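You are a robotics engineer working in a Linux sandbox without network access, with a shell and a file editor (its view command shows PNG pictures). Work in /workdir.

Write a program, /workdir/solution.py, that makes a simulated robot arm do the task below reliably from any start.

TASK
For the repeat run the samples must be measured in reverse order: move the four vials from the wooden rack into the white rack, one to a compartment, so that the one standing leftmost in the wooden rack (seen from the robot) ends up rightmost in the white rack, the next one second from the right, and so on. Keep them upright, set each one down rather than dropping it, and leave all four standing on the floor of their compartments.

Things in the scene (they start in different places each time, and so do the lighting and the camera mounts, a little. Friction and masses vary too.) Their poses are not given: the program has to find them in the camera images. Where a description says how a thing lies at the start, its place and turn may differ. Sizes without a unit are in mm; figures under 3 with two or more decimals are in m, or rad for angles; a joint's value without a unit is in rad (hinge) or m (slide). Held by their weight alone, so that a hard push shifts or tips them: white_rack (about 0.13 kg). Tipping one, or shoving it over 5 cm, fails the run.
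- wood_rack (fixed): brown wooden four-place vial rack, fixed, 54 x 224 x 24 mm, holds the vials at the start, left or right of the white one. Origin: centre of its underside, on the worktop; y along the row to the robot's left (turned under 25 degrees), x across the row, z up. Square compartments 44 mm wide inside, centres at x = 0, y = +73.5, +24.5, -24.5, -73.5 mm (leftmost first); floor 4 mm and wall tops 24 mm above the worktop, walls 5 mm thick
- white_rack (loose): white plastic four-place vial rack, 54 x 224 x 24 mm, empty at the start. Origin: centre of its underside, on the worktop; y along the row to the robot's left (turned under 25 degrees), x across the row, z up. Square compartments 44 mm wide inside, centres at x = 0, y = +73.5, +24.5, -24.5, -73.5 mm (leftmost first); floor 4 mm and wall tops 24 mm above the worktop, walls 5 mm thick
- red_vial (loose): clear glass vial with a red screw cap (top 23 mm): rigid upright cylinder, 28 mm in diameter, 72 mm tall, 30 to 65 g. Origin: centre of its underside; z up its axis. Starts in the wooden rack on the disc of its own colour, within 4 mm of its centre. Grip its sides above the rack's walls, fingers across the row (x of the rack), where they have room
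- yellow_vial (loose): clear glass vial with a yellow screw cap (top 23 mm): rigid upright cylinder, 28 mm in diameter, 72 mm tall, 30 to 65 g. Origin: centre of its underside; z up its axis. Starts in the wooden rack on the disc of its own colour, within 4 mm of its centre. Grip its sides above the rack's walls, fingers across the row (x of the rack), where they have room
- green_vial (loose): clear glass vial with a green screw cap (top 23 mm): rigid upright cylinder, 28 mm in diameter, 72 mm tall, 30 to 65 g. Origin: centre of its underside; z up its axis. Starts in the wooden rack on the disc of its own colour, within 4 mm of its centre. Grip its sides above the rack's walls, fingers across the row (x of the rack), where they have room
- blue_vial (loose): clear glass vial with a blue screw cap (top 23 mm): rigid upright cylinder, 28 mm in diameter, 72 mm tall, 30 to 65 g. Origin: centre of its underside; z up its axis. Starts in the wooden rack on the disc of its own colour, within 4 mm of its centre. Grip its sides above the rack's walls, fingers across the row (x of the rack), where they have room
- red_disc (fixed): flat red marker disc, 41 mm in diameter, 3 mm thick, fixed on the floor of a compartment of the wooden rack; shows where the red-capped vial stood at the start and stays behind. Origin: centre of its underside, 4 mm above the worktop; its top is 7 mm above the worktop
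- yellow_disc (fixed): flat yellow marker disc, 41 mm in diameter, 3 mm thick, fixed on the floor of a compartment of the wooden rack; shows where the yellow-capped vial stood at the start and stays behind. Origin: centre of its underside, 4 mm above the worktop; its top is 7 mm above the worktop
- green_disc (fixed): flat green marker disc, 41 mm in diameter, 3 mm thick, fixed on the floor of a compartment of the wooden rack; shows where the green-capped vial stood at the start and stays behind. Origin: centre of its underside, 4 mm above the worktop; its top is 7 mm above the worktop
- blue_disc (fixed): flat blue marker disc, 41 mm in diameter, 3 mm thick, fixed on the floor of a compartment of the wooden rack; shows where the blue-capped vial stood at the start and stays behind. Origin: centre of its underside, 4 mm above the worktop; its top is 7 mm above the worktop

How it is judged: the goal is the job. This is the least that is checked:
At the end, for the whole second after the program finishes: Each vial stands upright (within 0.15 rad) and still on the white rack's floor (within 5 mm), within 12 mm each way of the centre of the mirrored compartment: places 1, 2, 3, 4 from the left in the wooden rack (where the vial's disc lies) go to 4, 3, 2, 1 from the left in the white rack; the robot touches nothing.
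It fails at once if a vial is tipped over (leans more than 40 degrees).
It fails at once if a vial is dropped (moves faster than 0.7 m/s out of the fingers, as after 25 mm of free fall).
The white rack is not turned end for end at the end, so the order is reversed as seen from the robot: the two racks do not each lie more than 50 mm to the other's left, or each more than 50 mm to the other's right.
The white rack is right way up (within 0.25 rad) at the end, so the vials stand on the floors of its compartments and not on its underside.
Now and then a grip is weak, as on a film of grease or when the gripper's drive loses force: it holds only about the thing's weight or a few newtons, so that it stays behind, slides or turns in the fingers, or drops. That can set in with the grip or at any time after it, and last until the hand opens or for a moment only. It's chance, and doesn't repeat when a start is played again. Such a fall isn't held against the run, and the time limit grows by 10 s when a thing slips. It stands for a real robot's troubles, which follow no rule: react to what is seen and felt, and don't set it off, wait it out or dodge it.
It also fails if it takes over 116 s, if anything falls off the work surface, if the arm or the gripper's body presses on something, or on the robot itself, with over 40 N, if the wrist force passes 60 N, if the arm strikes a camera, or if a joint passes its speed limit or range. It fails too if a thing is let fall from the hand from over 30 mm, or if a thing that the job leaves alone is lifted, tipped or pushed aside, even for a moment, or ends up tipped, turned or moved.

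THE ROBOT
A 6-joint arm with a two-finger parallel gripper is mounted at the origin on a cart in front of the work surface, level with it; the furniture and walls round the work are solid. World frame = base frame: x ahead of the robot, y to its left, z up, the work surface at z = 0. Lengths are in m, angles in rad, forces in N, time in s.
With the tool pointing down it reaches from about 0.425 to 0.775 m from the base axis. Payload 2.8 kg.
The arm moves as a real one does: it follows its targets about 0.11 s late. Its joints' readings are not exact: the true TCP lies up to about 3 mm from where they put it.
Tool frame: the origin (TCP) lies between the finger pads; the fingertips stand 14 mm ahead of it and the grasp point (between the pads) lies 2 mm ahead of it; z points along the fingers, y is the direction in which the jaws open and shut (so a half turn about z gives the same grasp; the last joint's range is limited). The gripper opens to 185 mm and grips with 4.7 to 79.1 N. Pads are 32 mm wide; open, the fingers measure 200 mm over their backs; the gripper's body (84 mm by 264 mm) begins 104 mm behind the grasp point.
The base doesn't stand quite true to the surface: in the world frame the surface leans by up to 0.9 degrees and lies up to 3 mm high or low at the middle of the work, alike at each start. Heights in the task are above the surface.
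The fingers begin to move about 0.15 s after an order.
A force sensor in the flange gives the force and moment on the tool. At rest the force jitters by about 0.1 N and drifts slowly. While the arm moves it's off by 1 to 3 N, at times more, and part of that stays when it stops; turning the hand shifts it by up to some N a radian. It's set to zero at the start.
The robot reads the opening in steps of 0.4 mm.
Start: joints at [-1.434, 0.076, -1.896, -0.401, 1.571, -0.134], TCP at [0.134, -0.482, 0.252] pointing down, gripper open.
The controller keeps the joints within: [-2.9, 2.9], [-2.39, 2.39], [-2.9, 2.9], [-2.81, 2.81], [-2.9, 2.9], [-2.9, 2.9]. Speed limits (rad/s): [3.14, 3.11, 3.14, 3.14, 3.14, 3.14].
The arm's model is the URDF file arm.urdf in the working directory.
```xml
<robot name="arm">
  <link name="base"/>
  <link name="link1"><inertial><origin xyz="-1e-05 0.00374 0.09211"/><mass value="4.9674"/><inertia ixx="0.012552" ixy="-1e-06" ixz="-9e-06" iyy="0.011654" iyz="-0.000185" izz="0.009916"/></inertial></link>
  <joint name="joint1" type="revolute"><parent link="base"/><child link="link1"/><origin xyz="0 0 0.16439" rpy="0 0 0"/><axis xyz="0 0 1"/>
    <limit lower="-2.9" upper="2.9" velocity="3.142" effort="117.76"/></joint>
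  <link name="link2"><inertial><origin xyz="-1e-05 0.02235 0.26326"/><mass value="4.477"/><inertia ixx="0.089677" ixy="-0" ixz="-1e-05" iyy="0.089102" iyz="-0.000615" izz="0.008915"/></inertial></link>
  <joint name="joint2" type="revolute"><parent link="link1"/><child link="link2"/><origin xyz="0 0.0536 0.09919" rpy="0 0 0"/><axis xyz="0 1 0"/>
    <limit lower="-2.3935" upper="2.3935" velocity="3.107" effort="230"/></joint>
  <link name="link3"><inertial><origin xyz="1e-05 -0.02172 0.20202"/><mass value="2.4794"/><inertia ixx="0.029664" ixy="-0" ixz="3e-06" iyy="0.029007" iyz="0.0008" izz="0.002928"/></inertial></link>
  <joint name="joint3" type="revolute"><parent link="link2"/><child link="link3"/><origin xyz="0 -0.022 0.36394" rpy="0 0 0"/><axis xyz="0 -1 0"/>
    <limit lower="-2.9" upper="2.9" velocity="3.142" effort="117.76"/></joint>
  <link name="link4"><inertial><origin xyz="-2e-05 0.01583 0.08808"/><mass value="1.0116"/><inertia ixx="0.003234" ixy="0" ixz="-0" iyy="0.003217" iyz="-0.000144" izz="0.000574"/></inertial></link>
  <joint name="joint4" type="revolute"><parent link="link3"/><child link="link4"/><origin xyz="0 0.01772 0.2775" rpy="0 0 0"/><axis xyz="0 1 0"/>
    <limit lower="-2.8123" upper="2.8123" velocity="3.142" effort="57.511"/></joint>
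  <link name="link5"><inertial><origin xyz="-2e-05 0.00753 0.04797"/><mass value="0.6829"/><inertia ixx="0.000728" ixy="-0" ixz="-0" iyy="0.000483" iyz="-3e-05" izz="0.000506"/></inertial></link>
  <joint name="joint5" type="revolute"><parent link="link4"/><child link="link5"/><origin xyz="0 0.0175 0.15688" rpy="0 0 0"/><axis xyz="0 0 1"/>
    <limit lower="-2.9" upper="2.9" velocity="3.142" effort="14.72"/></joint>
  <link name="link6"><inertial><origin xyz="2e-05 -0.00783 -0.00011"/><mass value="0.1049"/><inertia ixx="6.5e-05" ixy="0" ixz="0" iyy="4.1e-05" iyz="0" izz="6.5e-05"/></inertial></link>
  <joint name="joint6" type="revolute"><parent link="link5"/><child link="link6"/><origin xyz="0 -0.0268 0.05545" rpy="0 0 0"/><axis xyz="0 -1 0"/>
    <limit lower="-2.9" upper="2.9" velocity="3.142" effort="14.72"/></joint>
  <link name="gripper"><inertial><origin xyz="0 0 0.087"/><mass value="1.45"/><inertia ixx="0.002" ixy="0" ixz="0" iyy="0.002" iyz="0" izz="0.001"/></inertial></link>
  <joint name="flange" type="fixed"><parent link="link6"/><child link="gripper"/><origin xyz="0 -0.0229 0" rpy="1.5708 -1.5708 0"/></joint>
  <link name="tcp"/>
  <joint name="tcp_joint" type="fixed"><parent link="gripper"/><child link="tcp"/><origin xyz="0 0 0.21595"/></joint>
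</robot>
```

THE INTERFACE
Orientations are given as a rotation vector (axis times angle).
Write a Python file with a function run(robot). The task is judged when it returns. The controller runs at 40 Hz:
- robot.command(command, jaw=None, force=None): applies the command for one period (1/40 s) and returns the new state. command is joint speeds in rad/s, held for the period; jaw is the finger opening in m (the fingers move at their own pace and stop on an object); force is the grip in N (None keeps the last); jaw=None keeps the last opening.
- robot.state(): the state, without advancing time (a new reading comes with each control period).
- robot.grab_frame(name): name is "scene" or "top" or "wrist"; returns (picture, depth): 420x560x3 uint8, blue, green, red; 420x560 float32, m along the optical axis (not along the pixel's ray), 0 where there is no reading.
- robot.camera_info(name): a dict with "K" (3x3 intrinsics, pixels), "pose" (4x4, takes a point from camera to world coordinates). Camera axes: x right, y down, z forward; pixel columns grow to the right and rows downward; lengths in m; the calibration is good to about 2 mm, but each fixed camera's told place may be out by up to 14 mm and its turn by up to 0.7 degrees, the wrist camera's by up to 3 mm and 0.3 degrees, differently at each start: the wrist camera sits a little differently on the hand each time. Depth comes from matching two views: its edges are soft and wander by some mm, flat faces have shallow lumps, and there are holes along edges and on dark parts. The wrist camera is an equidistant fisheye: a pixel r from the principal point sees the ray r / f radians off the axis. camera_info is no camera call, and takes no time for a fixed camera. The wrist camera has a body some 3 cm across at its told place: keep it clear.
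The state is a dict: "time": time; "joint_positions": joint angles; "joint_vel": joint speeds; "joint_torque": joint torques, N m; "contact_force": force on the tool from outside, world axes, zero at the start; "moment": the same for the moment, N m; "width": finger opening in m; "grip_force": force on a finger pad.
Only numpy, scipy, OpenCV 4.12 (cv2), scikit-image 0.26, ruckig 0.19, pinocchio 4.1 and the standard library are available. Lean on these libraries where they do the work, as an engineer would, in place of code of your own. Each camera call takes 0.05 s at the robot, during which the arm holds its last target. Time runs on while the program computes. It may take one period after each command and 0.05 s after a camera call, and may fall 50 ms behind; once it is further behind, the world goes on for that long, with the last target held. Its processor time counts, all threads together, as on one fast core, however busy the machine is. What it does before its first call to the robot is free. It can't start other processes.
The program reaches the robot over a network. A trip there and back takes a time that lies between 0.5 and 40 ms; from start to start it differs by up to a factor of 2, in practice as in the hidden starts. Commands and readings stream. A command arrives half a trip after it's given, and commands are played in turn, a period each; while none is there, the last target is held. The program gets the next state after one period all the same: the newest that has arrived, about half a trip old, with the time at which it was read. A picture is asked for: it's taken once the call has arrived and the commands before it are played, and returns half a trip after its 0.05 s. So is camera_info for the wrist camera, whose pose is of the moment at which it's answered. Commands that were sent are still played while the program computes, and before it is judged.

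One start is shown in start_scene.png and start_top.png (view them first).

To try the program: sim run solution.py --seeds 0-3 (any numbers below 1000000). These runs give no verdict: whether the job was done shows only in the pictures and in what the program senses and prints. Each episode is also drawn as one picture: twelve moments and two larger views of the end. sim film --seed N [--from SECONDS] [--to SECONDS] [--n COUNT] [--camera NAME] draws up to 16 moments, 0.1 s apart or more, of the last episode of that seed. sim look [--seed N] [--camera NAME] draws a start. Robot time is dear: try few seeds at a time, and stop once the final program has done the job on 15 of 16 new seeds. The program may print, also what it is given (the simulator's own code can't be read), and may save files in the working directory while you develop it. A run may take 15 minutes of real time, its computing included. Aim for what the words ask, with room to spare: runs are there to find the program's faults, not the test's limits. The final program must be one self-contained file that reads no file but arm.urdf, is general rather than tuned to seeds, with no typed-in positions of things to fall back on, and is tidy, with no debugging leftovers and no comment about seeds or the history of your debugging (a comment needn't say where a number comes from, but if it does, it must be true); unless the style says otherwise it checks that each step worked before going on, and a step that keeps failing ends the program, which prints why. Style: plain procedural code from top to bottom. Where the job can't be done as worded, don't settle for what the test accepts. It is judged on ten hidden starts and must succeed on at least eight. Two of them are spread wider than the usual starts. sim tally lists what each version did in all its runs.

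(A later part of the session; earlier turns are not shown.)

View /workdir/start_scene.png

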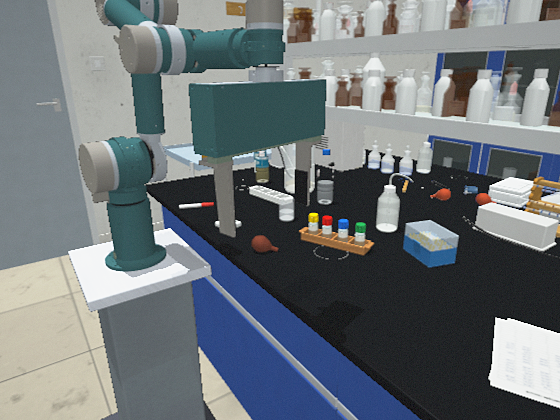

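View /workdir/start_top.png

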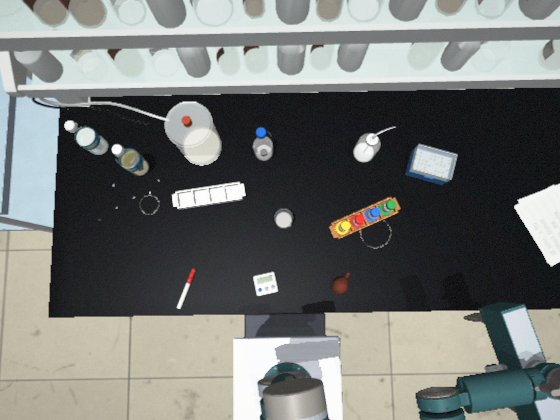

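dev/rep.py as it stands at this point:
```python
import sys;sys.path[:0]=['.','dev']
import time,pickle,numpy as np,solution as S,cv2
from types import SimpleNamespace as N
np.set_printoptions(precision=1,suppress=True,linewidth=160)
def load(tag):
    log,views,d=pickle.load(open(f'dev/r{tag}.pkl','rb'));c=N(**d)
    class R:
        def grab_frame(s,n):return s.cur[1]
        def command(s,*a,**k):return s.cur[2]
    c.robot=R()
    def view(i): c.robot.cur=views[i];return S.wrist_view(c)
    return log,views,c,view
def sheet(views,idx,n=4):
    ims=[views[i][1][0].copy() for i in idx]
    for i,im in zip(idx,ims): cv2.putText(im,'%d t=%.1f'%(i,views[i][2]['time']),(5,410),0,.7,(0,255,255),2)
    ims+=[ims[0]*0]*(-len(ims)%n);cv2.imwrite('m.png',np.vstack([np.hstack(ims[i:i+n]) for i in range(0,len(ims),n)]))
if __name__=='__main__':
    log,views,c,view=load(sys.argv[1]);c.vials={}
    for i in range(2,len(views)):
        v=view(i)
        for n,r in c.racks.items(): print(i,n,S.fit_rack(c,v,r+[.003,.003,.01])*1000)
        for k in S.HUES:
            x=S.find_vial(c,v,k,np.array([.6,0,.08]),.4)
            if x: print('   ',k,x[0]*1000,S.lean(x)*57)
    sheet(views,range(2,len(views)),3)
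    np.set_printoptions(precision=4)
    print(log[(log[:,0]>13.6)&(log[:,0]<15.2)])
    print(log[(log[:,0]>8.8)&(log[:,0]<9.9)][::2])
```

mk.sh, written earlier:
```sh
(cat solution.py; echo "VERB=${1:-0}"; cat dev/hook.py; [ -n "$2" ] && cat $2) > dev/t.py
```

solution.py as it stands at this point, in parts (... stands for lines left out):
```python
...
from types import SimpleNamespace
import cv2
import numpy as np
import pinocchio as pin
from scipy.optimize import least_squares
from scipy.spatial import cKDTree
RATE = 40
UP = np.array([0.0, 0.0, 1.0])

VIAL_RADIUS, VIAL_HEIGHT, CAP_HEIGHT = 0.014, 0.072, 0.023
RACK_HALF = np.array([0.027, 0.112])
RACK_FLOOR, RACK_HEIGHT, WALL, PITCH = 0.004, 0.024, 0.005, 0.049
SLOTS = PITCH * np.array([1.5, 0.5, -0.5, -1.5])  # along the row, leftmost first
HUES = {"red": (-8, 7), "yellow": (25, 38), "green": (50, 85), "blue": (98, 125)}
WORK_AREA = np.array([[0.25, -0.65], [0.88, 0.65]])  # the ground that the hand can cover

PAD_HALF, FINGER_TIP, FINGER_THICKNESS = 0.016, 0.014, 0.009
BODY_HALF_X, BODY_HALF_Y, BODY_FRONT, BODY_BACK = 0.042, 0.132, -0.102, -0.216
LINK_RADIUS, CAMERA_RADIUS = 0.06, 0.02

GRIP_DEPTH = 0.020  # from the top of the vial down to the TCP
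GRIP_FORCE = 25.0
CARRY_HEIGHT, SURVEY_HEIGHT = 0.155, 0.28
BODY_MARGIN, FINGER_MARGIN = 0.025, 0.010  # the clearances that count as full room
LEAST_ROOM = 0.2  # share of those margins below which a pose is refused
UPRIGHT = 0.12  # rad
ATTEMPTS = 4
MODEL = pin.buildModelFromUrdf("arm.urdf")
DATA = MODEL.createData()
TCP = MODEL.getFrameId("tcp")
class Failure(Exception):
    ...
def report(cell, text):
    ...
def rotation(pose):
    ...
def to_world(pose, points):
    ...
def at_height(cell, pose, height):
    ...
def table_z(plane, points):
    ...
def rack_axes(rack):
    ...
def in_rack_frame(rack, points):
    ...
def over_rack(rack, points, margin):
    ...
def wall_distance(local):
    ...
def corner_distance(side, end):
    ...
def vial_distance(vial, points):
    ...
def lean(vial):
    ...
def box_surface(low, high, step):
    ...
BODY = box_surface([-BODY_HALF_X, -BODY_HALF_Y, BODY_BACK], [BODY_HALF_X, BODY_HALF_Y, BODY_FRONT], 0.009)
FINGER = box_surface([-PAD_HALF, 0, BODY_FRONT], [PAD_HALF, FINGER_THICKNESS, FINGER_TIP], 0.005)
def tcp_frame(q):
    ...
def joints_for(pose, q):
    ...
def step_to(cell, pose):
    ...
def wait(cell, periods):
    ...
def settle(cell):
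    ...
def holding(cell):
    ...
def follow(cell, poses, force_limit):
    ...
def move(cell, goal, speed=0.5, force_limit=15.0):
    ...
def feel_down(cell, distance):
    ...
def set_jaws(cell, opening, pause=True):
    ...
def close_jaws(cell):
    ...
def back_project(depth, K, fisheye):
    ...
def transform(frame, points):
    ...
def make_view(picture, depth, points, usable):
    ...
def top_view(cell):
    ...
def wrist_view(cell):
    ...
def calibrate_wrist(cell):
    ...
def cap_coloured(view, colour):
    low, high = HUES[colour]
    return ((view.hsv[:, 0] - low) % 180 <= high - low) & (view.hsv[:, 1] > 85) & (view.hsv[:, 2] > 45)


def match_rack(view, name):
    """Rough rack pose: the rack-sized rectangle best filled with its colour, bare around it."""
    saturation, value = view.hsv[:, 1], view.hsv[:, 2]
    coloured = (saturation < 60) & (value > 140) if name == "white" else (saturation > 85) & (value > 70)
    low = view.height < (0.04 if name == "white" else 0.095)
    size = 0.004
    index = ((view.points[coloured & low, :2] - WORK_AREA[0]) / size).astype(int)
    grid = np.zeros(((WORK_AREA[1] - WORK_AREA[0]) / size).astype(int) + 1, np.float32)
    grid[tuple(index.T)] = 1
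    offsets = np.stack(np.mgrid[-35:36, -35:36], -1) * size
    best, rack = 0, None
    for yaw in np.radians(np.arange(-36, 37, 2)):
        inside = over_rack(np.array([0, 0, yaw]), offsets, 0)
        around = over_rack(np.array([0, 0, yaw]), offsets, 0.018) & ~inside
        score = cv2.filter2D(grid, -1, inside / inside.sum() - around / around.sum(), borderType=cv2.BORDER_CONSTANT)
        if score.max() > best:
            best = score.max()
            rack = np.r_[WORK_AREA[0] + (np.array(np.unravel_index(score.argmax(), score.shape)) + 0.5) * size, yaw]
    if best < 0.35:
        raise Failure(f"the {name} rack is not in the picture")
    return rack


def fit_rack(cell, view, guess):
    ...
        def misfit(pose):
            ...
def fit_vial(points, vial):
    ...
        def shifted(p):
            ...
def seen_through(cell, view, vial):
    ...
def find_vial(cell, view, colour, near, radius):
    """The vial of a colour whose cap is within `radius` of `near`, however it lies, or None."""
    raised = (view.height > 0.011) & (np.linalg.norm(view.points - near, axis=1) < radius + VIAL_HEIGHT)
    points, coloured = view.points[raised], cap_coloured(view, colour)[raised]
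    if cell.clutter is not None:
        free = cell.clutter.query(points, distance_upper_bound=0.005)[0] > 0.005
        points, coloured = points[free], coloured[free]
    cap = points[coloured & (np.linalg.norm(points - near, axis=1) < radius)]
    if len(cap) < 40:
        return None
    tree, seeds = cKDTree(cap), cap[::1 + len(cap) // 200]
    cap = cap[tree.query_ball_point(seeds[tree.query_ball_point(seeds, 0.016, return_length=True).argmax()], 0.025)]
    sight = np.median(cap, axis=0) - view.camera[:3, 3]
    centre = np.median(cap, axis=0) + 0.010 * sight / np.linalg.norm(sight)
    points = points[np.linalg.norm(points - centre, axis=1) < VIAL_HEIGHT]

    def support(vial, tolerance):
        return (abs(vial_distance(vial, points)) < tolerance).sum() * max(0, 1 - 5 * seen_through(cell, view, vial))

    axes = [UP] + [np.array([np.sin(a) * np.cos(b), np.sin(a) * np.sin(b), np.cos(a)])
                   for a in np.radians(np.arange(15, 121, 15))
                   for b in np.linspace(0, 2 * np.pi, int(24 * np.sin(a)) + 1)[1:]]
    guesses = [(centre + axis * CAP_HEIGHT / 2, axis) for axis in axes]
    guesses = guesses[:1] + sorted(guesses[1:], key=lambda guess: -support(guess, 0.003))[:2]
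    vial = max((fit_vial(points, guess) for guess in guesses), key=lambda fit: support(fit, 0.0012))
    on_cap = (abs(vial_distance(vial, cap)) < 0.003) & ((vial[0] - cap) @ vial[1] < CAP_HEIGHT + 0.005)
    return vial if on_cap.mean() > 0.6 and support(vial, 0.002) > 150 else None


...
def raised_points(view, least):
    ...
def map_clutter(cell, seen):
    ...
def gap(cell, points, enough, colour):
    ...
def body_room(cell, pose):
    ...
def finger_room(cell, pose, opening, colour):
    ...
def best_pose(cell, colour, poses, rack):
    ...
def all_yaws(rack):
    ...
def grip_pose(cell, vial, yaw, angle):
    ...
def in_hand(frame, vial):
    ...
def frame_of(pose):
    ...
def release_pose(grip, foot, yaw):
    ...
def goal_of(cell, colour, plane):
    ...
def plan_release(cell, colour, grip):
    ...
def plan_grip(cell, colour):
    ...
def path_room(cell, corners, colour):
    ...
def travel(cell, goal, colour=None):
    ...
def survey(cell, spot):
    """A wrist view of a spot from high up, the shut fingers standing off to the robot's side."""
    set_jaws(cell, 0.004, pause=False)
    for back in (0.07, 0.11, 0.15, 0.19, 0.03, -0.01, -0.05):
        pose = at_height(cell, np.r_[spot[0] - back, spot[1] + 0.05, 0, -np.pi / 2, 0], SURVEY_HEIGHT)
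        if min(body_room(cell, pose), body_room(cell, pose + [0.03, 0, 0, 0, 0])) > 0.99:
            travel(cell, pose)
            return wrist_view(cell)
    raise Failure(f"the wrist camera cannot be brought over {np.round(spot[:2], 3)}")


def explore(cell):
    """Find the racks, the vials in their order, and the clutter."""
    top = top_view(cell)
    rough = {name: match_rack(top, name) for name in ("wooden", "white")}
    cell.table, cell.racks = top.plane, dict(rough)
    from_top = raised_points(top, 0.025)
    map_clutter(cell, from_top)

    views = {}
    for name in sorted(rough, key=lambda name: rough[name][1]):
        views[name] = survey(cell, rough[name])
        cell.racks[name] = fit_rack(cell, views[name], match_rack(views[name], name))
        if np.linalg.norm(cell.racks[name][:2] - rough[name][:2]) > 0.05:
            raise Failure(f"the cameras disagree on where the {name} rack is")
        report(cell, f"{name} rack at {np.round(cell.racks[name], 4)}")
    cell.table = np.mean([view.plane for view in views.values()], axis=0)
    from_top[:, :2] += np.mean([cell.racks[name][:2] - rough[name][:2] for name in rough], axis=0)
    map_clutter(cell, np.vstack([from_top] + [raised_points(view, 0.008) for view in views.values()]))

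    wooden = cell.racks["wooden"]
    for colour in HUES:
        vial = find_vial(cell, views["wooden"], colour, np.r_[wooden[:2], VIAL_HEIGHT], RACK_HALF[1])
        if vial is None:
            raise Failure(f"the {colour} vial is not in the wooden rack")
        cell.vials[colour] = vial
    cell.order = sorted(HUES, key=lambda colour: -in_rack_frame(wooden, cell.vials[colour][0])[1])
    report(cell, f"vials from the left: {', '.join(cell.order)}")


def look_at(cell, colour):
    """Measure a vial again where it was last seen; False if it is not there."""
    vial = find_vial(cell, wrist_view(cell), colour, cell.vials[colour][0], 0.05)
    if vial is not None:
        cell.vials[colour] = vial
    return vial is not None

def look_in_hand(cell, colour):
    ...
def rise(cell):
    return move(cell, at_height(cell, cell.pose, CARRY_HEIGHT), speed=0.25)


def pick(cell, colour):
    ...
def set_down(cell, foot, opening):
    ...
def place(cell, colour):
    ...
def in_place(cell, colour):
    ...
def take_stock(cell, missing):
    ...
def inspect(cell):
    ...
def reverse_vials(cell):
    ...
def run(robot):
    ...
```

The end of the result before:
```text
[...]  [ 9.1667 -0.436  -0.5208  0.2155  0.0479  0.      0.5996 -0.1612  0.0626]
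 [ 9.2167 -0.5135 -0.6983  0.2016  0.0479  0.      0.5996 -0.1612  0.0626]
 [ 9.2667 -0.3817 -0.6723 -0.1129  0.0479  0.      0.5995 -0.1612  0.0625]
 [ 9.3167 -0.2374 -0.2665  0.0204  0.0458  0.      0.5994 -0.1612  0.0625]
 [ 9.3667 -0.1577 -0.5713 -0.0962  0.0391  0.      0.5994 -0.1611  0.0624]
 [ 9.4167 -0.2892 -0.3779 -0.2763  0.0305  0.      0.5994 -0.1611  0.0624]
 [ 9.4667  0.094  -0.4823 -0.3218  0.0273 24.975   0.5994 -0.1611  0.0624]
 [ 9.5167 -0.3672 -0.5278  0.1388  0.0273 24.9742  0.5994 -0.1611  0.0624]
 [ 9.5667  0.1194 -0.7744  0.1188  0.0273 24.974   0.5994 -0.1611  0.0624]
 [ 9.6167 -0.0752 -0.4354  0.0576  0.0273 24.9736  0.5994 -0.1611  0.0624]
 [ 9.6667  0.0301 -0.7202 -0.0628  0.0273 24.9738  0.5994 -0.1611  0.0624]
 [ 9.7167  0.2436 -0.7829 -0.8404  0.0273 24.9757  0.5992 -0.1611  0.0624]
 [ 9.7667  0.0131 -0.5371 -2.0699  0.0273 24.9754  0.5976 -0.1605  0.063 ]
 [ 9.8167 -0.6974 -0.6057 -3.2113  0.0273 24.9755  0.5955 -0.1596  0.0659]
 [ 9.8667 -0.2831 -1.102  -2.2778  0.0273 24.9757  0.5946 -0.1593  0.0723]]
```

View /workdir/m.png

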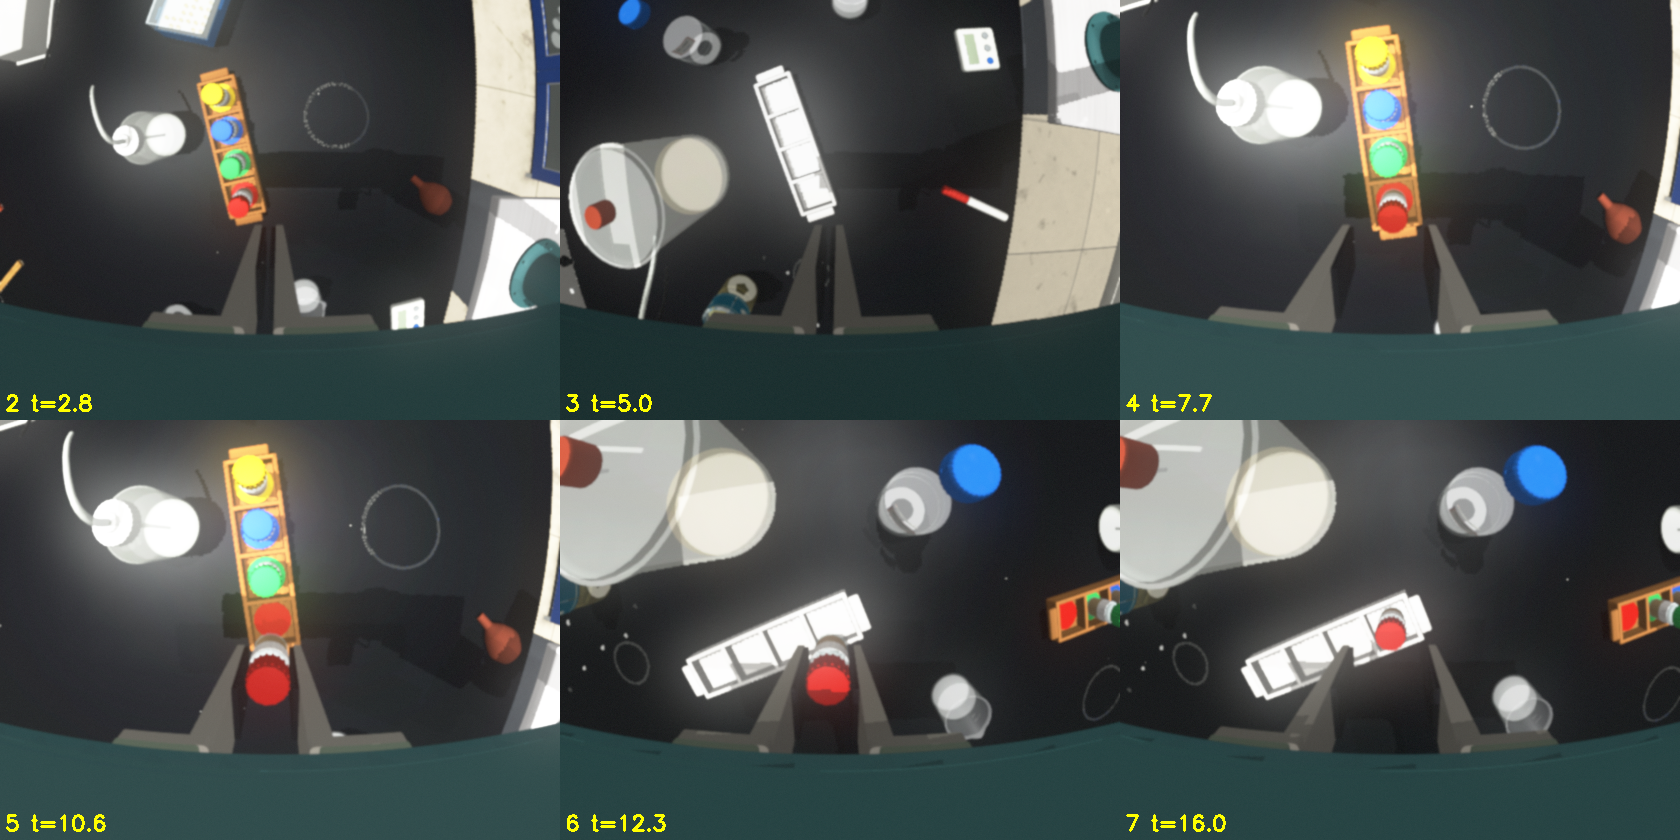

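```bash
cd /workdir; python3 - <<'E'
s=open('solution.py').read()
s=s.replace("CARRY_HEIGHT), speed=0.25)","CARRY_HEIGHT), speed=0.15)")
s=s.replace('''    raised = (view.height > 0.011) & (np.linalg.norm(view.points - near, axis=1) < radius + VIAL_HEIGHT)
''','''    raised = (view.height > 0.011) & (view.points[:, 2] < near[2] + 0.11)
    raised &= np.linalg.norm(view.points - near, axis=1) < radius + VIAL_HEIGHT
''')
open('solution.py','w').write(s)
E
sh dev/mk.sh 1; sim run dev/t.py --seeds 9;sh dev/mk.sh 0;  sim run dev/t.py --seeds 48,69,4
```

```text
seed 9: ran (60.91 s, 5.6 s of it while the program computed)
  peaks (forces smoothed over 0.04 s; joint_speed as a share of its limit): {'wrist_N': 8.63, 'joint_speed': 0.63}
  printed:
    mount [  81.7    6.2 -196.4]
             rack d [-2.2 -2.6 39. ]
       2.9 s  wooden rack at [ 0.6138 -0.2346  0.2135]
             rack d [ -4.    2.  -20.7]
       5.1 s  white rack at [0.58   0.214  0.3284]
             fv red [ 598.8 -161.4   81.6] lean 0.023 tool [-21.3 -44.3 198.8]
             fv yellow [ 629.3 -305.7   83.2] lean 0.024 tool [123.  -74.8 197.5]
             fv green [ 608.6 -212.8   82.1] lean 0.023 tool [ 30.1 -54.  198.4]
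             fv blue [ 618.3 -260.    82.6] lean 0.011 tool [ 77.3 -63.8 198. ]
       5.1 s  vials from the left: red, green, blue, yellow
             fv red [ 598.7 -160.2   81.5] lean 0.022 tool [-1.1  0.5 77.7]
       7.8 s  red: gripping at [ 0.599 -0.162  0.062 -1.357  0.   ], room 1.00
             fv red [ 598.7 -158.5  176.6] lean 0.020 tool [ -2.3  -0.4 -18.3]
             fv red [603.8 145.5 175.4] lean 0.020 tool [ -2.1  -0.4 -18.4]
             rack d [ 1.1 -0.   0.5]
      12.9 s  red: releasing at [0.607 0.145 0.058 0.067 0.   ], room 1.00
      15.2 s  set down: contact, -1.0 mm from the expected height
             fv red [607.  144.8  76.3] lean 0.017 tool [ 0.2 -0.1 79.3]
      17.1 s  red: in place
             fv green [ 607.3 -211.5   81.2] lean 0.012 tool [-2.3  0.1 78.8]
      19.1 s  green: gripping at [ 0.608 -0.213  0.062 -1.096  0.   ], room 0.54
             fv green [ 606.9 -210.   177.8] lean 0.018 tool [ -1.8  -0.3 -19. ]
             fv green [588.8 191.  175.3] lean 0.024 tool [ -1.9  -0.5 -18.9]
             rack d [-0.2  0.5 -2.3]
      24.8 s  green: releasing at [0.589 0.193 0.057 1.114 0.   ], room 0.60
      27.1 s  set down: contact, -1.0 mm from the expected height
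             fv green [590.7 192.3  76. ] lean 0.015 tool [ 0.   1.2 79.2]
      28.9 s  green: in place
             fv blue [ 617.3 -258.2   81.4] lean 0.024 tool [-2.2 -0.3 79.2]
      31.4 s  blue: gripping at [ 0.618 -0.26   0.063 -0.703  0.   ], room 0.80
             fv blue [ 616.1 -257.2  178.2] lean 0.018 tool [ -2.1  -0.2 -18.9]
             fv blue [573.9 237.7 174.6] lean 0.017 tool [ -2.1   0.1 -18.9]
             rack d [-0.7  0.6  3.6]
      37.9 s  blue: releasing at [0.571 0.239 0.057 2.552 0.   ], room 1.00
      40.2 s  set down: contact, -1.0 mm from the expected height
             fv blue [573.9 239.8  75.7] lean 0.010 tool [-2.   1.8 79. ]
      42.1 s  blue: in place
             fv yellow [ 628.5 -304.2   82. ] lean 0.024 tool [ 0.9 -1.9 78.9]
      44.8 s  yellow: gripping at [ 0.629 -0.306  0.063  0.868  0.   ], room 1.00
             fv yellow [ 628.9 -304.4  178.5] lean 0.006 tool [ -0.1  -0.2 -18.7]
             fv yellow [556.7 283.6 173.8] lean 0.013 tool [ -0.5  -0.7 -18.8]
             rack d [-0.5 -0.  -1.9]
      51.0 s  yellow: releasing at [0.556 0.285 0.057 2.294 0.   ], room 1.00
      53.3 s  set down: contact, -1.3 mm from the expected height
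             fv yellow [557.7 286.   75.5] lean 0.007 tool [-0.3  1.8 78.8]
      55.1 s  yellow: in place
             rack d [ 0.7 -1.7  2.3]
             fv red [608.  144.2  76.9] lean 0.023 tool [121.7 -97.6 203. ]
             fv green [591.5 191.9  76.6] lean 0.035 tool [ 74.  -81.1 203.3]
             fv blue [574.5 239.2  76.1] lean 0.018 tool [ 26.7 -64.2 203.8]
             fv yellow [558.1 286.   76. ] lean 0.018 tool [-20.1 -47.8 203.9]
      59.3 s  done: all four vials stand in the white rack in reverse order
       end red [ 2.7 -1.   0.6] 0.023   end green [ 2.4 -0.3  0.7] 0.035   end blue [2.1 1.7 0.7] 0.018   end yellow [1.9 1.8 1. ] 0.018
    tag 614235
seed 9 drawn, picture: /workdir/pics/film_4_9.png
1 run
seed 48: ran (63.08 s, 7.16 s of it while the program computed)
  peaks (forces smoothed over 0.04 s; joint_speed as a share of its limit): {'wrist_N': 7.67, 'joint_speed': 0.63}
  printed:
       3.3 s  white rack at [ 0.6419 -0.0956  0.0193]
       5.0 s  wooden rack at [0.615  0.2263 0.1471]
       5.0 s  vials from the left: green, blue, yellow, red
       7.0 s  green: gripping at [ 0.605  0.302  0.057 -0.769  0.   ], room 0.68
      13.9 s  green: releasing at [ 0.644 -0.169  0.058 -0.635  0.   ], room 1.00
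      16.2 s  set down: contact, -1.0 mm from the expected height
      18.1 s  green: in place
      20.5 s  blue: gripping at [ 0.61   0.251  0.057 -0.376  0.   ], room 0.50
      28.7 s  blue: releasing at [ 0.641 -0.118  0.057  2.373  0.   ], room 0.68
      31.0 s  set down: contact, -1.0 mm from the expected height
      32.9 s  blue: in place
      37.8 s  yellow: gripping at [0.622 0.2   0.057 0.278 0.262], room 0.50
      43.1 s  yellow: releasing at [ 0.641 -0.069  0.056  1.065  0.262], room 0.69
      45.4 s  set down: contact, -0.7 mm from the expected height
      47.3 s  yellow: in place
      49.6 s  red: gripping at [0.628 0.152 0.058 0.147 0.   ], room 0.47
      54.7 s  red: releasing at [ 0.641 -0.02   0.056  0.801  0.   ], room 0.60
      57.0 s  set down: contact, -0.8 mm from the expected height
      58.8 s  red: in place
      61.5 s  done: all four vials stand in the white rack in reverse order
       end green [ 2.8 -0.9 -0.4] 0.031   end blue [ 1.7  1.9 -0.2] 0.012   end yellow [ 2.3  0.6 -0.4] 0.03   end red [ 2.8  0.6 -0.4] 0.019
    tag 615226
seed 69: ran (6.55 s, 1.07 s of it while the program computed)
  peaks (forces smoothed over 0.04 s; joint_speed as a share of its limit): {'wrist_N': 2.19, 'joint_speed': 0.44}
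  printed:
       3.3 s  white rack at [ 0.6328 -0.0628 -0.0602]
       4.9 s  wooden rack at [0.6304 0.2118 0.1782]
       4.9 s  stopped: the yellow vial is not in the wooden rack
    
    tag 630212
seed 4: ran (58.14 s, 3.61 s of it while the program computed)
  peaks (forces smoothed over 0.04 s; joint_speed as a share of its limit): {'wrist_N': 7.66, 'joint_speed': 0.43}
  printed:
       2.7 s  white rack at [ 0.6073 -0.2577 -0.2605]
       5.3 s  wooden rack at [ 0.4563  0.2989 -0.3377]
       5.3 s  vials from the left: blue, green, yellow, red
       6.9 s  blue: gripping at [ 0.481  0.367  0.056 -1.909  0.   ], room 1.00
      13.2 s  blue: releasing at [ 0.588 -0.328  0.058 -1.831  0.   ], room 1.00
      15.5 s  set down: contact, -1.0 mm from the expected height
      17.3 s  blue: in place
      20.3 s  green: gripping at [ 0.464  0.324  0.056 -1.909  0.   ], room 1.00
      26.4 s  green: releasing at [ 0.602 -0.28   0.057 -2.223  0.   ], room 1.00
      28.7 s  set down: contact, -1.2 mm from the expected height
      30.5 s  green: in place
      33.3 s  yellow: gripping at [ 0.449  0.275  0.056 -1.909  0.   ], room 0.73
      39.2 s  yellow: releasing at [ 0.614 -0.233  0.057 -2.488  0.   ], room 0.73
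      41.5 s  set down: contact, -1.0 mm from the expected height
      43.4 s  yellow: in place
      45.8 s  red: gripping at [ 0.433  0.231  0.056 -1.909  0.   ], room 0.91
      51.3 s  red: releasing at [ 0.625 -0.185  0.056 -1.443  0.   ], room 0.91
      53.6 s  set down: contact, -1.0 mm from the expected height
      55.4 s  red: in place
      56.6 s  done: all four vials stand in the white rack in reverse order
       end blue [ 2.2 -1.9  1.1] 0.03   end green [ 2.4 -1.3  1. ] 0.007   end yellow [0.4 0.2 0.7] 0.022   end red [ 1.8 -0.4  0.8] 0.015
    tag 456299
seed 4 drawn, picture: /workdir/pics/film_7_4.png
seed 48 drawn, picture: /workdir/pics/film_7_48.png
seed 69 drawn, picture: /workdir/pics/film_7_69.png
3 run
```

```bash
cd /workdir; cat > dev/q.py <<'E'
from rep import *
log,views,c,view=load('630212');sheet(views,[1,2,3],3)
v=view(3);print(c.vials)
for k in S.HUES:
    m=S.cap_coloured(v,k)&(v.height>.06)&S.over_rack(c.racks['wooden'],v.points,0);print(k,m.sum(),np.percentile(v.hsv[m],[5,50,95],axis=0).T if m.any() else 0)
m=(v.height>.074)&S.over_rack(c.racks['wooden'],v.points,0);l=S.in_rack_frame(c.racks['wooden'],v.points[m])[:,1]
for s in S.SLOTS: print(np.percentile(v.hsv[m][abs(l-s)<.02],[5,50,95],axis=0).T.ravel())
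E
python3 dev/q.py
```

View /workdir/m.png

View /workdir/pics/film_7_48.png

```text
{'red': (array([0.6, 0.1, 0.1]), array([-0.,  0.,  1.]))}
red 399 [[  1.    1.    3. ]
 [138.  187.  195. ]
 [153.9 252.  254. ]]
yellow 4 [[ 27.9  34.   35. ]
 [102.3 108.  117.1]
 [150.8 173.5 192. ]]
green 365 [[ 62.2  68.   68. ]
 [112.2 145.  150. ]
 [143.2 224.  231.8]]
blue 372 [[106.  107.  111. ]
 [126.7 170.  177. ]
 [163.1 252.  253. ]]
[ 23.   23.   23.  180.5 187.  193.  152.5 163.  165. ]
[106. 107. 110. 164. 171. 177. 220. 253. 253.]
[ 65.   68.   68.  127.2 146.  151.  180.5 225.  232. ]
[  1.    1.    2.  181.  188.  195.  209.7 253.  254. ]
```

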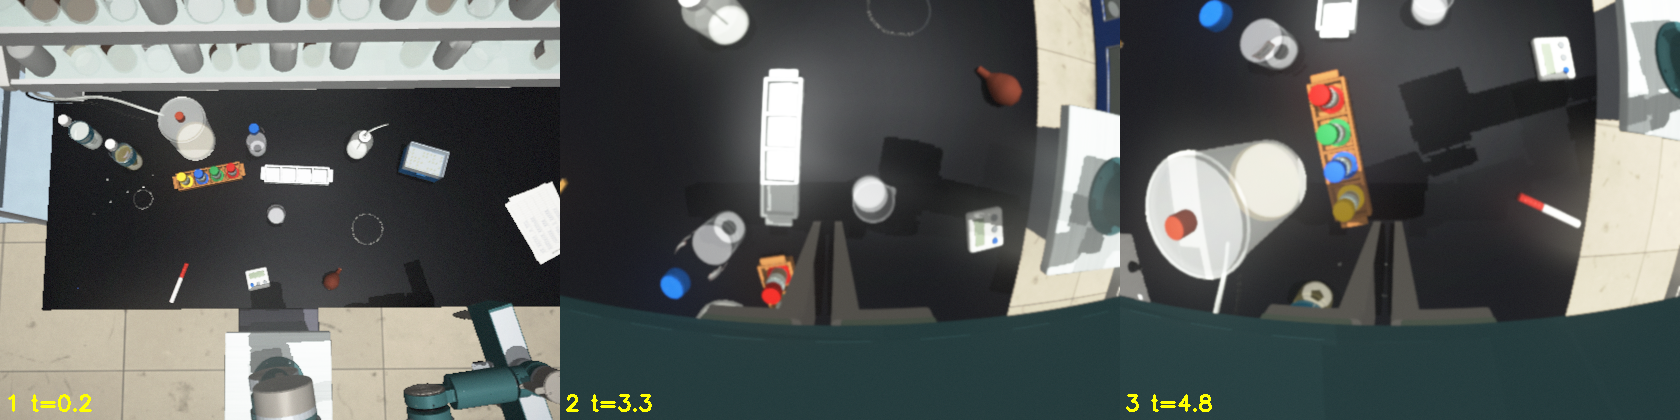

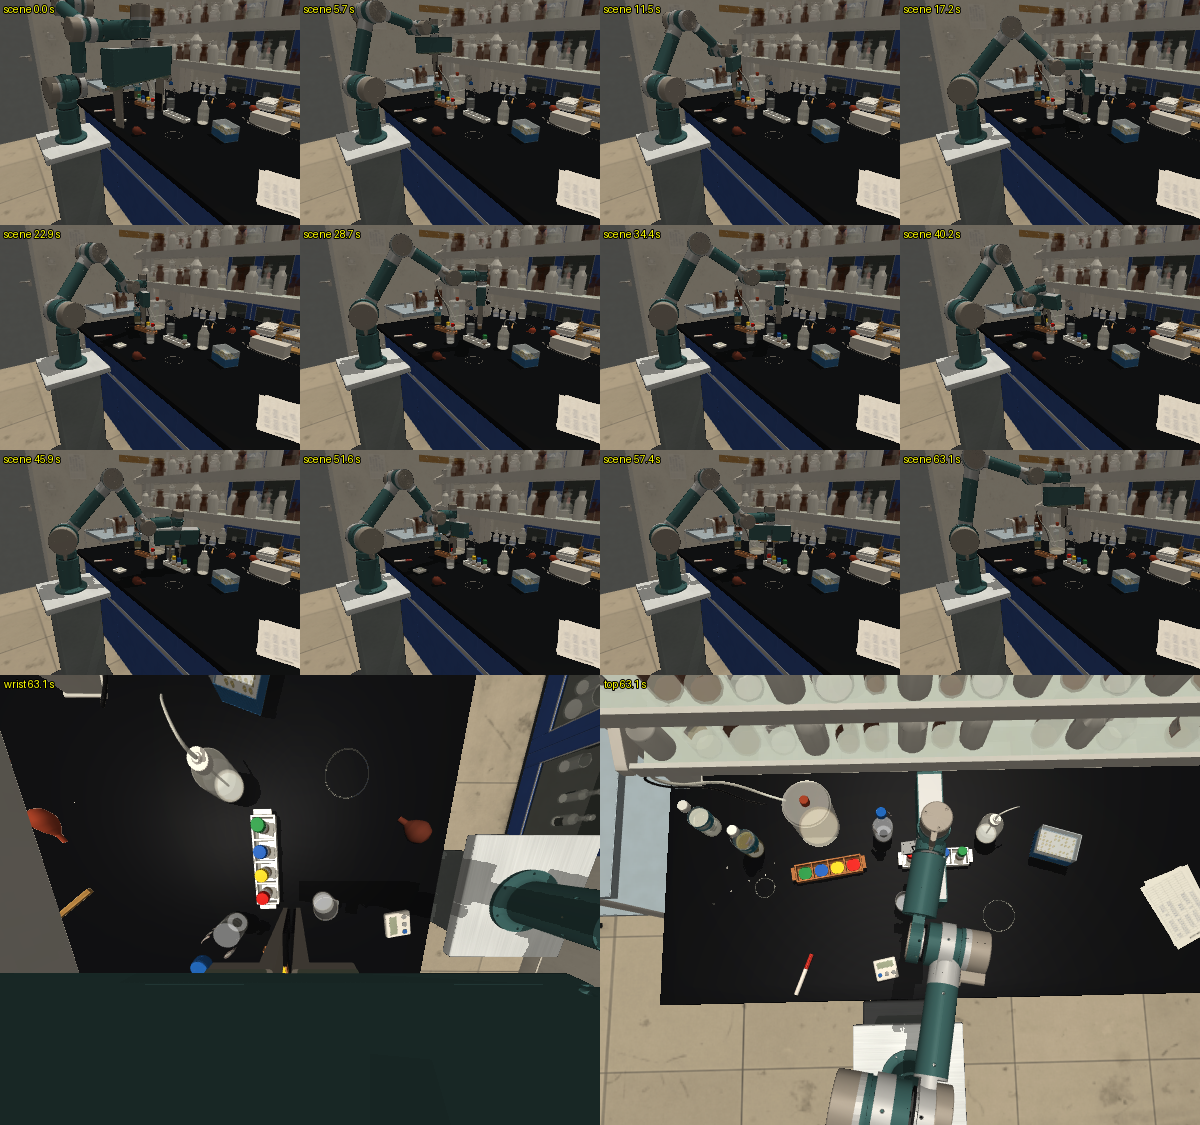

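```bash
cd /workdir; python3 - <<'E'
s=open('solution.py').read()
s=s.replace('"yellow": (25, 38)','"yellow": (19, 38)').replace("(view.hsv[:, 1] > 85)","(view.hsv[:, 1] > 75)").replace("(value > 140)","(value > 130)")
s=s.replace("spot[1] + 0.05, 0,","spot[1] + 0.08, 0,")
a=s.index("    views = {}\n");b=s.index("    cell.order = sorted")
s=s[:a]+'''    views = {}
    for name in sorted(rough, key=lambda name: rough[name][1]):
        aside, over = survey(cell, rough[name][:2] - [0, 0.11]), survey(cell, rough[name][:2] + [0, 0.02])
        views[name] = [over, aside]
        cell.racks[name] = fit_rack(cell, over, match_rack(over, name))
        if np.linalg.norm(cell.racks[name][:2] - rough[name][:2]) > 0.05:
            raise Failure(f"the cameras disagree on where the {name} rack is")
        report(cell, f"{name} rack at {np.round(cell.racks[name], 3)}")
    all_views = views["wooden"] + views["white"]
    cell.table = np.mean([view.plane for view in all_views], axis=0)
    from_top[:, :2] += np.mean([cell.racks[name][:2] - rough[name][:2] for name in rough], axis=0)
    map_clutter(cell, np.vstack([from_top] + [raised_points(view, 0.008) for view in all_views]))

    wooden = cell.racks["wooden"]
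    for colour in HUES:
        for view in views["wooden"]:
            vial = find_vial(cell, view, colour, np.r_[wooden[:2], VIAL_HEIGHT], RACK_HALF[1])
            if vial is not None and lean(vial) < UPRIGHT:
                cell.vials[colour] = vial
                break
        else:
            raise Failure(f"no {colour} vial is seen standing in the wooden rack")
'''+s[b:]
open('solution.py','w').write(s)
E
cat > dev/drop.py <<'E'
_cmd=_R.command; _st=dict(n=0,done=False,t=None)
def _command(s,c,**k):
    if _cell and not _st['done']:
        cell=_cell[0]
        if cell.grip is not None and len(cell.vials)==3 and COND(cell):
            _st['done']=True; _st['t']=cell.state['time']; k=dict(k,jaw=0.031); print('INJECT',cell.state['time'],np.round(cell.pose,3))
    elif _st['t'] and _cell[0].state['time']>_st['t']+0.25:
        _st['t']=None; k=dict(k,jaw=0.01)
    return _cmd(s,c,**k)
_R.command=_command
def COND(cell): return cell.pose[2]>0.14 and 0.06<abs(cell.pose[1]-cell.racks['wooden'][1]) and np.sign(cell.pose[1]-cell.racks['wooden'][1])==np.sign(cell.racks['white'][1]-cell.racks['wooden'][1]) and abs(cell.pose[1]-cell.racks['wooden'][1])>0.12
E
sh dev/mk.sh 0;  sim run dev/t.py --seeds 69; sh dev/mk.sh 1 dev/drop.py; sim run dev/t.py --seeds 3
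```

```text
seed 69: ran (60.27 s, 5.52 s of it while the program computed)
  peaks (forces smoothed over 0.04 s; joint_speed as a share of its limit): {'wrist_N': 9.7, 'joint_speed': 0.63}
  printed:
       4.1 s  white rack at [ 0.632 -0.063 -0.057]
       6.3 s  wooden rack at [0.63  0.212 0.182]
       6.3 s  vials from the left: yellow, blue, green, red
       8.5 s  yellow: gripping at [ 0.617  0.285  0.057 -0.604  0.   ], room 0.53
      15.4 s  yellow: releasing at [ 0.629 -0.137  0.057 -1.627  0.   ], room 1.00
      17.7 s  set down: contact, -1.0 mm from the expected height
      19.6 s  yellow: in place
      21.9 s  blue: gripping at [0.626 0.235 0.058 0.051 0.262], room 0.50
      27.5 s  blue: releasing at [ 0.631 -0.087  0.057  1.251  0.262], room 1.00
      29.8 s  set down: contact, -0.7 mm from the expected height
      31.6 s  blue: in place
      34.1 s  green: gripping at [0.635 0.188 0.058 0.182 0.262], room 0.70
      39.5 s  green: releasing at [ 0.634 -0.038  0.056  1.249  0.262], room 1.00
      41.7 s  set down: contact, -0.5 mm from the expected height
      43.6 s  green: in place
      46.2 s  red: gripping at [0.644 0.137 0.058 0.182 0.262], room 0.89
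      51.2 s  red: releasing at [0.637 0.011 0.057 1.122 0.262], room 1.00
      53.5 s  set down: contact, -1.0 mm from the expected height
      55.4 s  red: in place
      58.7 s  done: all four vials stand in the white rack in reverse order
       end yellow [ 2.5 -1.3  0.3] 0.013   end blue [1.7 0.3 0.2] 0.017   end green [2.2 0.9 0.4] 0.009   end red [ 1.4 -0.5  0.2] 0.029
    tag 630212
seed 69 drawn, picture: /workdir/pics/film_8_69.png
1 run
seed 3: ran (16.44 s, 1.64 s of it while the program computed)
  peaks (forces smoothed over 0.04 s; joint_speed as a share of its limit): {'wrist_N': 4.19, 'joint_speed': 0.44}
  printed:
    mount [  81.5    7.4 -196.4]
             rack d [ -2.    6.8 -39.8]
       3.5 s  wooden rack at [ 0.558 -0.225  0.065]
             rack d [0.8 2.8 2.5]
       6.3 s  white rack at [ 0.449  0.207 -0.277]
             fv red [ 553.6 -149.6   82.2] lean 0.029 tool [ 17.8 -70.9 206.7]
             fv yellow [ 559.6 -253.2   82.8] lean 0.013 tool [121.3 -76.8 206.1]
             fv green [ 561.3 -298.2   83.1] lean 0.016 tool [166.3 -78.4 205.8]
             fv blue [ 559.1 -202.9   82.8] lean 0.009 tool [ 71.  -76.3 206.2]
       6.3 s  vials from the left: red, blue, yellow, green
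             fv red [ 552.2 -148.6   81.6] lean 0.018 tool [-1.3  1.7 77.8]
       9.0 s  red: gripping at [ 0.553 -0.15   0.062 -1.506  0.   ], room 1.00
             fv red [ 552.3 -148.2  176.8] lean 0.012 tool [ -1.   -0.2 -18.7]
    INJECT 12.775 [ 0.532 -0.103  0.158 -1.561  0.   ]
      13.3 s  red: it fell from the fingers on the way
             rack d [ 0.5 -0.4  0.6]
             fv red [413.9 -47.4  15.5] lean 1.585 tool [231.3 -41.9 264.7]
             fv blue None
             fv yellow None
             fv green None
      15.0 s  red: found at [ 0.414 -0.047  0.016], leaning 1.59 rad
      15.0 s  stopped: there is no room for the hand to move the red vial
       end yellow [ 231.  -436.8    6.1] 0.013   end green [ 244.9 -528.9    6.5] 0.016   end blue [ 217.2 -339.1    5.9] 0.009   end red [  68.5 -167.1  -25. ] 1.585
    tag 558225
seed 3 drawn, picture: /workdir/pics/film_9_3.png
1 run
```

```bash
cd /workdir; cat > dev/q.py <<'E'
from rep import *
np.set_printoptions(precision=3)
log,views,c,view=load('558225');sheet(views,[len(views)-2,len(views)-1],2)
v=c.vials['red'];print(v)
for ang in np.radians([30,-30,45,-45,60,-60]):
  for yaw in np.arctan2(v[1][1],v[1][0])+np.pi*np.arange(-2,3):
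    p=S.grip_pose(c,v,yaw,ang)
    if abs(p[4])<1.1:
        q=S.joints_for(p,c.q)
        if q is not None:
            print(ang,p,q,S.body_room(c,p),S.finger_room(c,p,.048,'red'),S.joints_for(S.at_height(c,p,.155),c.q), S.plan_release(c,'red',S.in_hand(S.frame_of(p),v)))
        else: print(ang,p,None)
E
python3 dev/q.py; sim film --seed 3 --from 12.7 --to 16.4 --n 8 --camera top
```

View /workdir/m.png

```text
(array([ 0.414, -0.047,  0.016]), array([-0.994, -0.104, -0.014]))
0.5235987755982988 [ 0.434 -0.045  0.028 -9.321 -1.061] None
0.5235987755982988 [ 0.434 -0.045  0.028 -3.038 -1.061] None
0.5235987755982988 [ 0.434 -0.045  0.028  3.246 -1.061] None
-0.5235987755982988 [ 0.434 -0.045  0.028 -6.179  1.061] None
-0.5235987755982988 [ 0.434 -0.045  0.028  0.104  1.061] None
0.7853981633974483 [ 0.434 -0.045  0.028 -9.321 -0.8  ] None
0.7853981633974483 [ 0.434 -0.045  0.028 -3.038 -0.8  ] None
0.7853981633974483 [ 0.434 -0.045  0.028  3.246 -0.8  ] None
-0.7853981633974483 [ 0.434 -0.045  0.028 -6.179  0.8  ] None
-0.7853981633974483 [ 0.434 -0.045  0.028  0.104  0.8  ] None
1.0471975511965976 [ 0.434 -0.045  0.027 -9.321 -0.538] None
1.0471975511965976 [ 0.434 -0.045  0.027 -3.038 -0.538] None
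1.0471975511965976 [ 0.434 -0.045  0.027  3.246 -0.538] None
-1.0471975511965976 [ 0.434 -0.045  0.027 -6.179  0.538] None
-1.0471975511965976 [ 0.434 -0.045  0.027  0.104  0.538] None
picture: /workdir/pics/part_0_3.png
```

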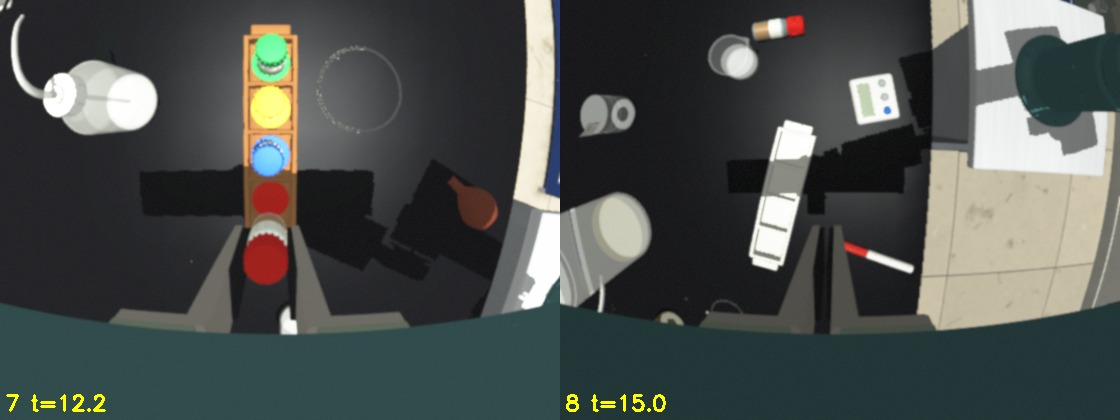

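View /workdir/pics/part_0_3.png

```bash
cd /workdir; sh dev/mk.sh 0; sim run dev/t.py --seeds 100-105 | grep -v "set down: contact, -[01]\|releasing\|gripping\|rack at\|from the left"
```

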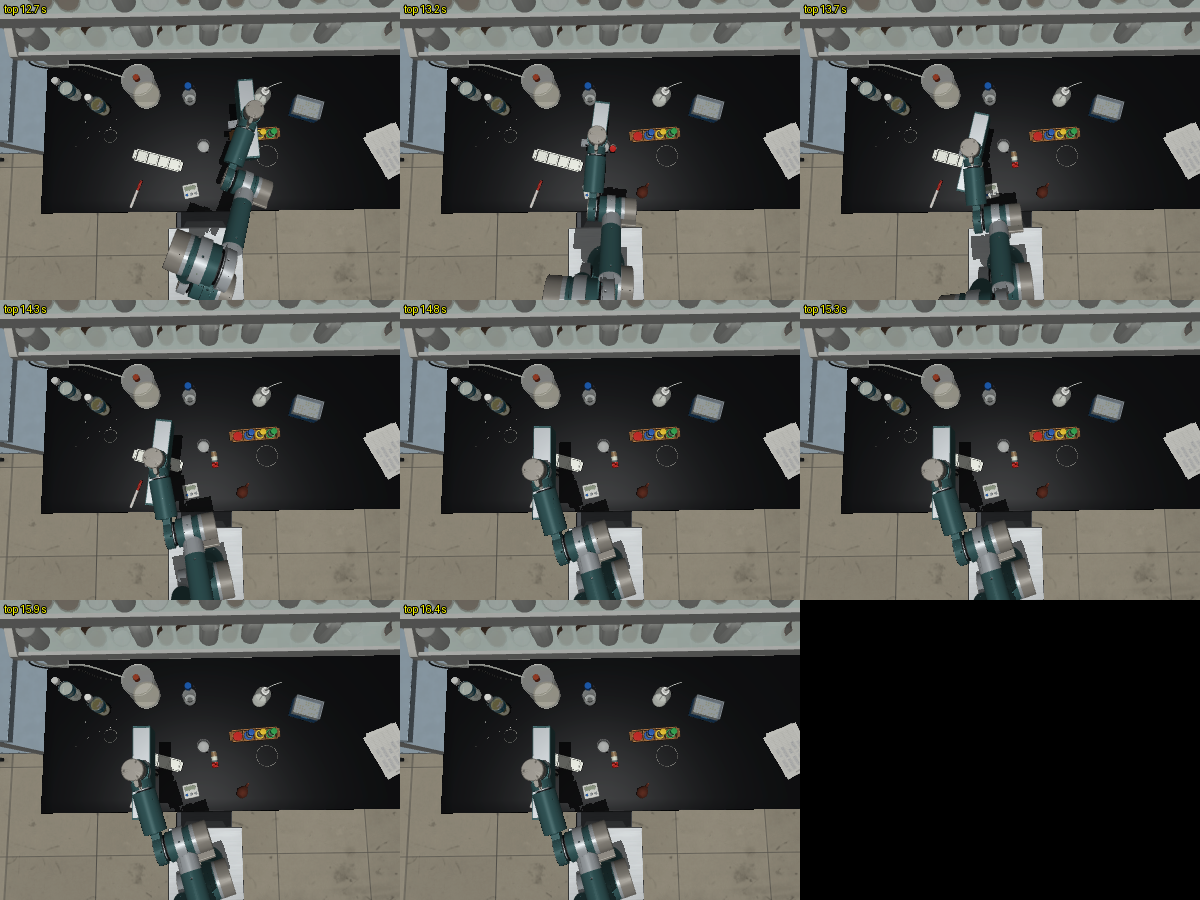

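```text
seed 100: ran (58.53 s, 3.83 s of it while the program computed)
  peaks (forces smoothed over 0.04 s; joint_speed as a share of its limit): {'wrist_N': 12.14, 'joint_speed': 0.63}
  printed:
      18.2 s  green: in place
      30.8 s  red: in place
      42.4 s  yellow: in place
      53.3 s  blue: in place
      57.0 s  done: all four vials stand in the white rack in reverse order
       end green [ 1.8 -2.3  1. ] 0.02   end red [ 1.7 -1.1  0.7] 0.014   end yellow [ 1.2 -0.   0.8] 0.032   end blue [ 1.5 -0.2  0.7] 0.02
    tag 575223
seed 101: ran (56.41 s, 3.58 s of it while the program computed)
  peaks (forces smoothed over 0.04 s; joint_speed as a share of its limit): {'wrist_N': 10.78, 'joint_speed': 0.56}
  printed:
      18.2 s  blue: in place
      29.2 s  yellow: in place
      41.0 s  green: in place
      53.7 s  red: in place
      54.8 s  done: all four vials stand in the white rack in reverse order
       end blue [ 1.5 -0.5 -0.3] 0.004   end yellow [ 1.5  0.1 -0.2] 0.03   end green [ 1.8  1.5 -0.2] 0.012   end red [ 1.2  1.1 -0.3] 0.006
    tag 608175
seed 102: ran (55.45 s, 3.38 s of it while the program computed)
  peaks (forces smoothed over 0.04 s; joint_speed as a share of its limit): {'wrist_N': 8.38, 'joint_speed': 0.42}
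  printed:
      18.6 s  red: in place
      30.6 s  yellow: in place
      42.0 s  blue: in place
      52.7 s  green: in place
      53.9 s  done: all four vials stand in the white rack in reverse order
       end red [ 2.6 -2.7  0.4] 0.009   end yellow [ 1.7 -2.4  0.2] 0.036   end blue [ 1.9 -1.2  0.2] 0.031   end green [ 1.6 -1.3  0.3] 0.016
    tag 455289
seed 103: ran (56.53 s, 3.7 s of it while the program computed)
  peaks (forces smoothed over 0.04 s; joint_speed as a share of its limit): {'wrist_N': 11.23, 'joint_speed': 0.44}
  printed:
      18.3 s  red: in place
      29.3 s  blue: in place
      41.1 s  yellow: in place
      53.7 s  green: in place
      54.9 s  done: all four vials stand in the white rack in reverse order
       end red [ 2.2 -1.5 -0.6] 0.008   end blue [ 2.1 -0.6 -0.2] 0.023   end yellow [ 1.6  0.5 -0.3] 0.021   end green [ 1.   0.2 -0.5] 0.021
    tag 557223
seed 104: ran (57.6 s, 3.54 s of it while the program computed)
  peaks (forces smoothed over 0.04 s; joint_speed as a share of its limit): {'wrist_N': 10.29, 'joint_speed': 0.63}
  printed:
      19.3 s  yellow: in place
      31.2 s  red: in place
      42.3 s  green: in place
      52.7 s  blue: in place
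      56.1 s  done: all four vials stand in the white rack in reverse order
       end yellow [2.3 0.5 0.4] 0.046   end red [ 3.2 -0.5  0.3] 0.026   end green [1.5 0.2 0.1] 0.021   end blue [1.  0.3 0.1] 0.018
    tag 554210
seed 105: ran (57.69 s, 4.33 s of it while the program computed)
  peaks (forces smoothed over 0.04 s; joint_speed as a share of its limit): {'wrist_N': 10.78, 'joint_speed': 0.53}
  printed:
      17.2 s  set down: done, -7.7 mm from the expected height
      19.1 s  blue: in place
      32.0 s  red: in place
      44.2 s  green: in place
      53.2 s  set down: contact, 2.0 mm from the expected height
      55.0 s  yellow: in place
      56.2 s  done: all four vials stand in the white rack in reverse order
       end blue [ 2.1 -2.8  0.8] 0.026   end red [ 1.6 -2.1  0.7] 0.015   end green [ 2.5 -1.7  0.6] 0.011   end yellow [ 2.5 -1.7  0.7] 0.025
    tag 577247
seed 100 drawn, picture: /workdir/pics/film_15_100.png
seed 101 drawn, picture: /workdir/pics/film_15_101.png
seed 102 drawn, picture: /workdir/pics/film_15_102.png
seed 103 drawn, picture: /workdir/pics/film_15_103.png
seed 104 drawn, picture: /workdir/pics/film_15_104.png
seed 105 drawn, picture: /workdir/pics/film_15_105.png
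6 run
```

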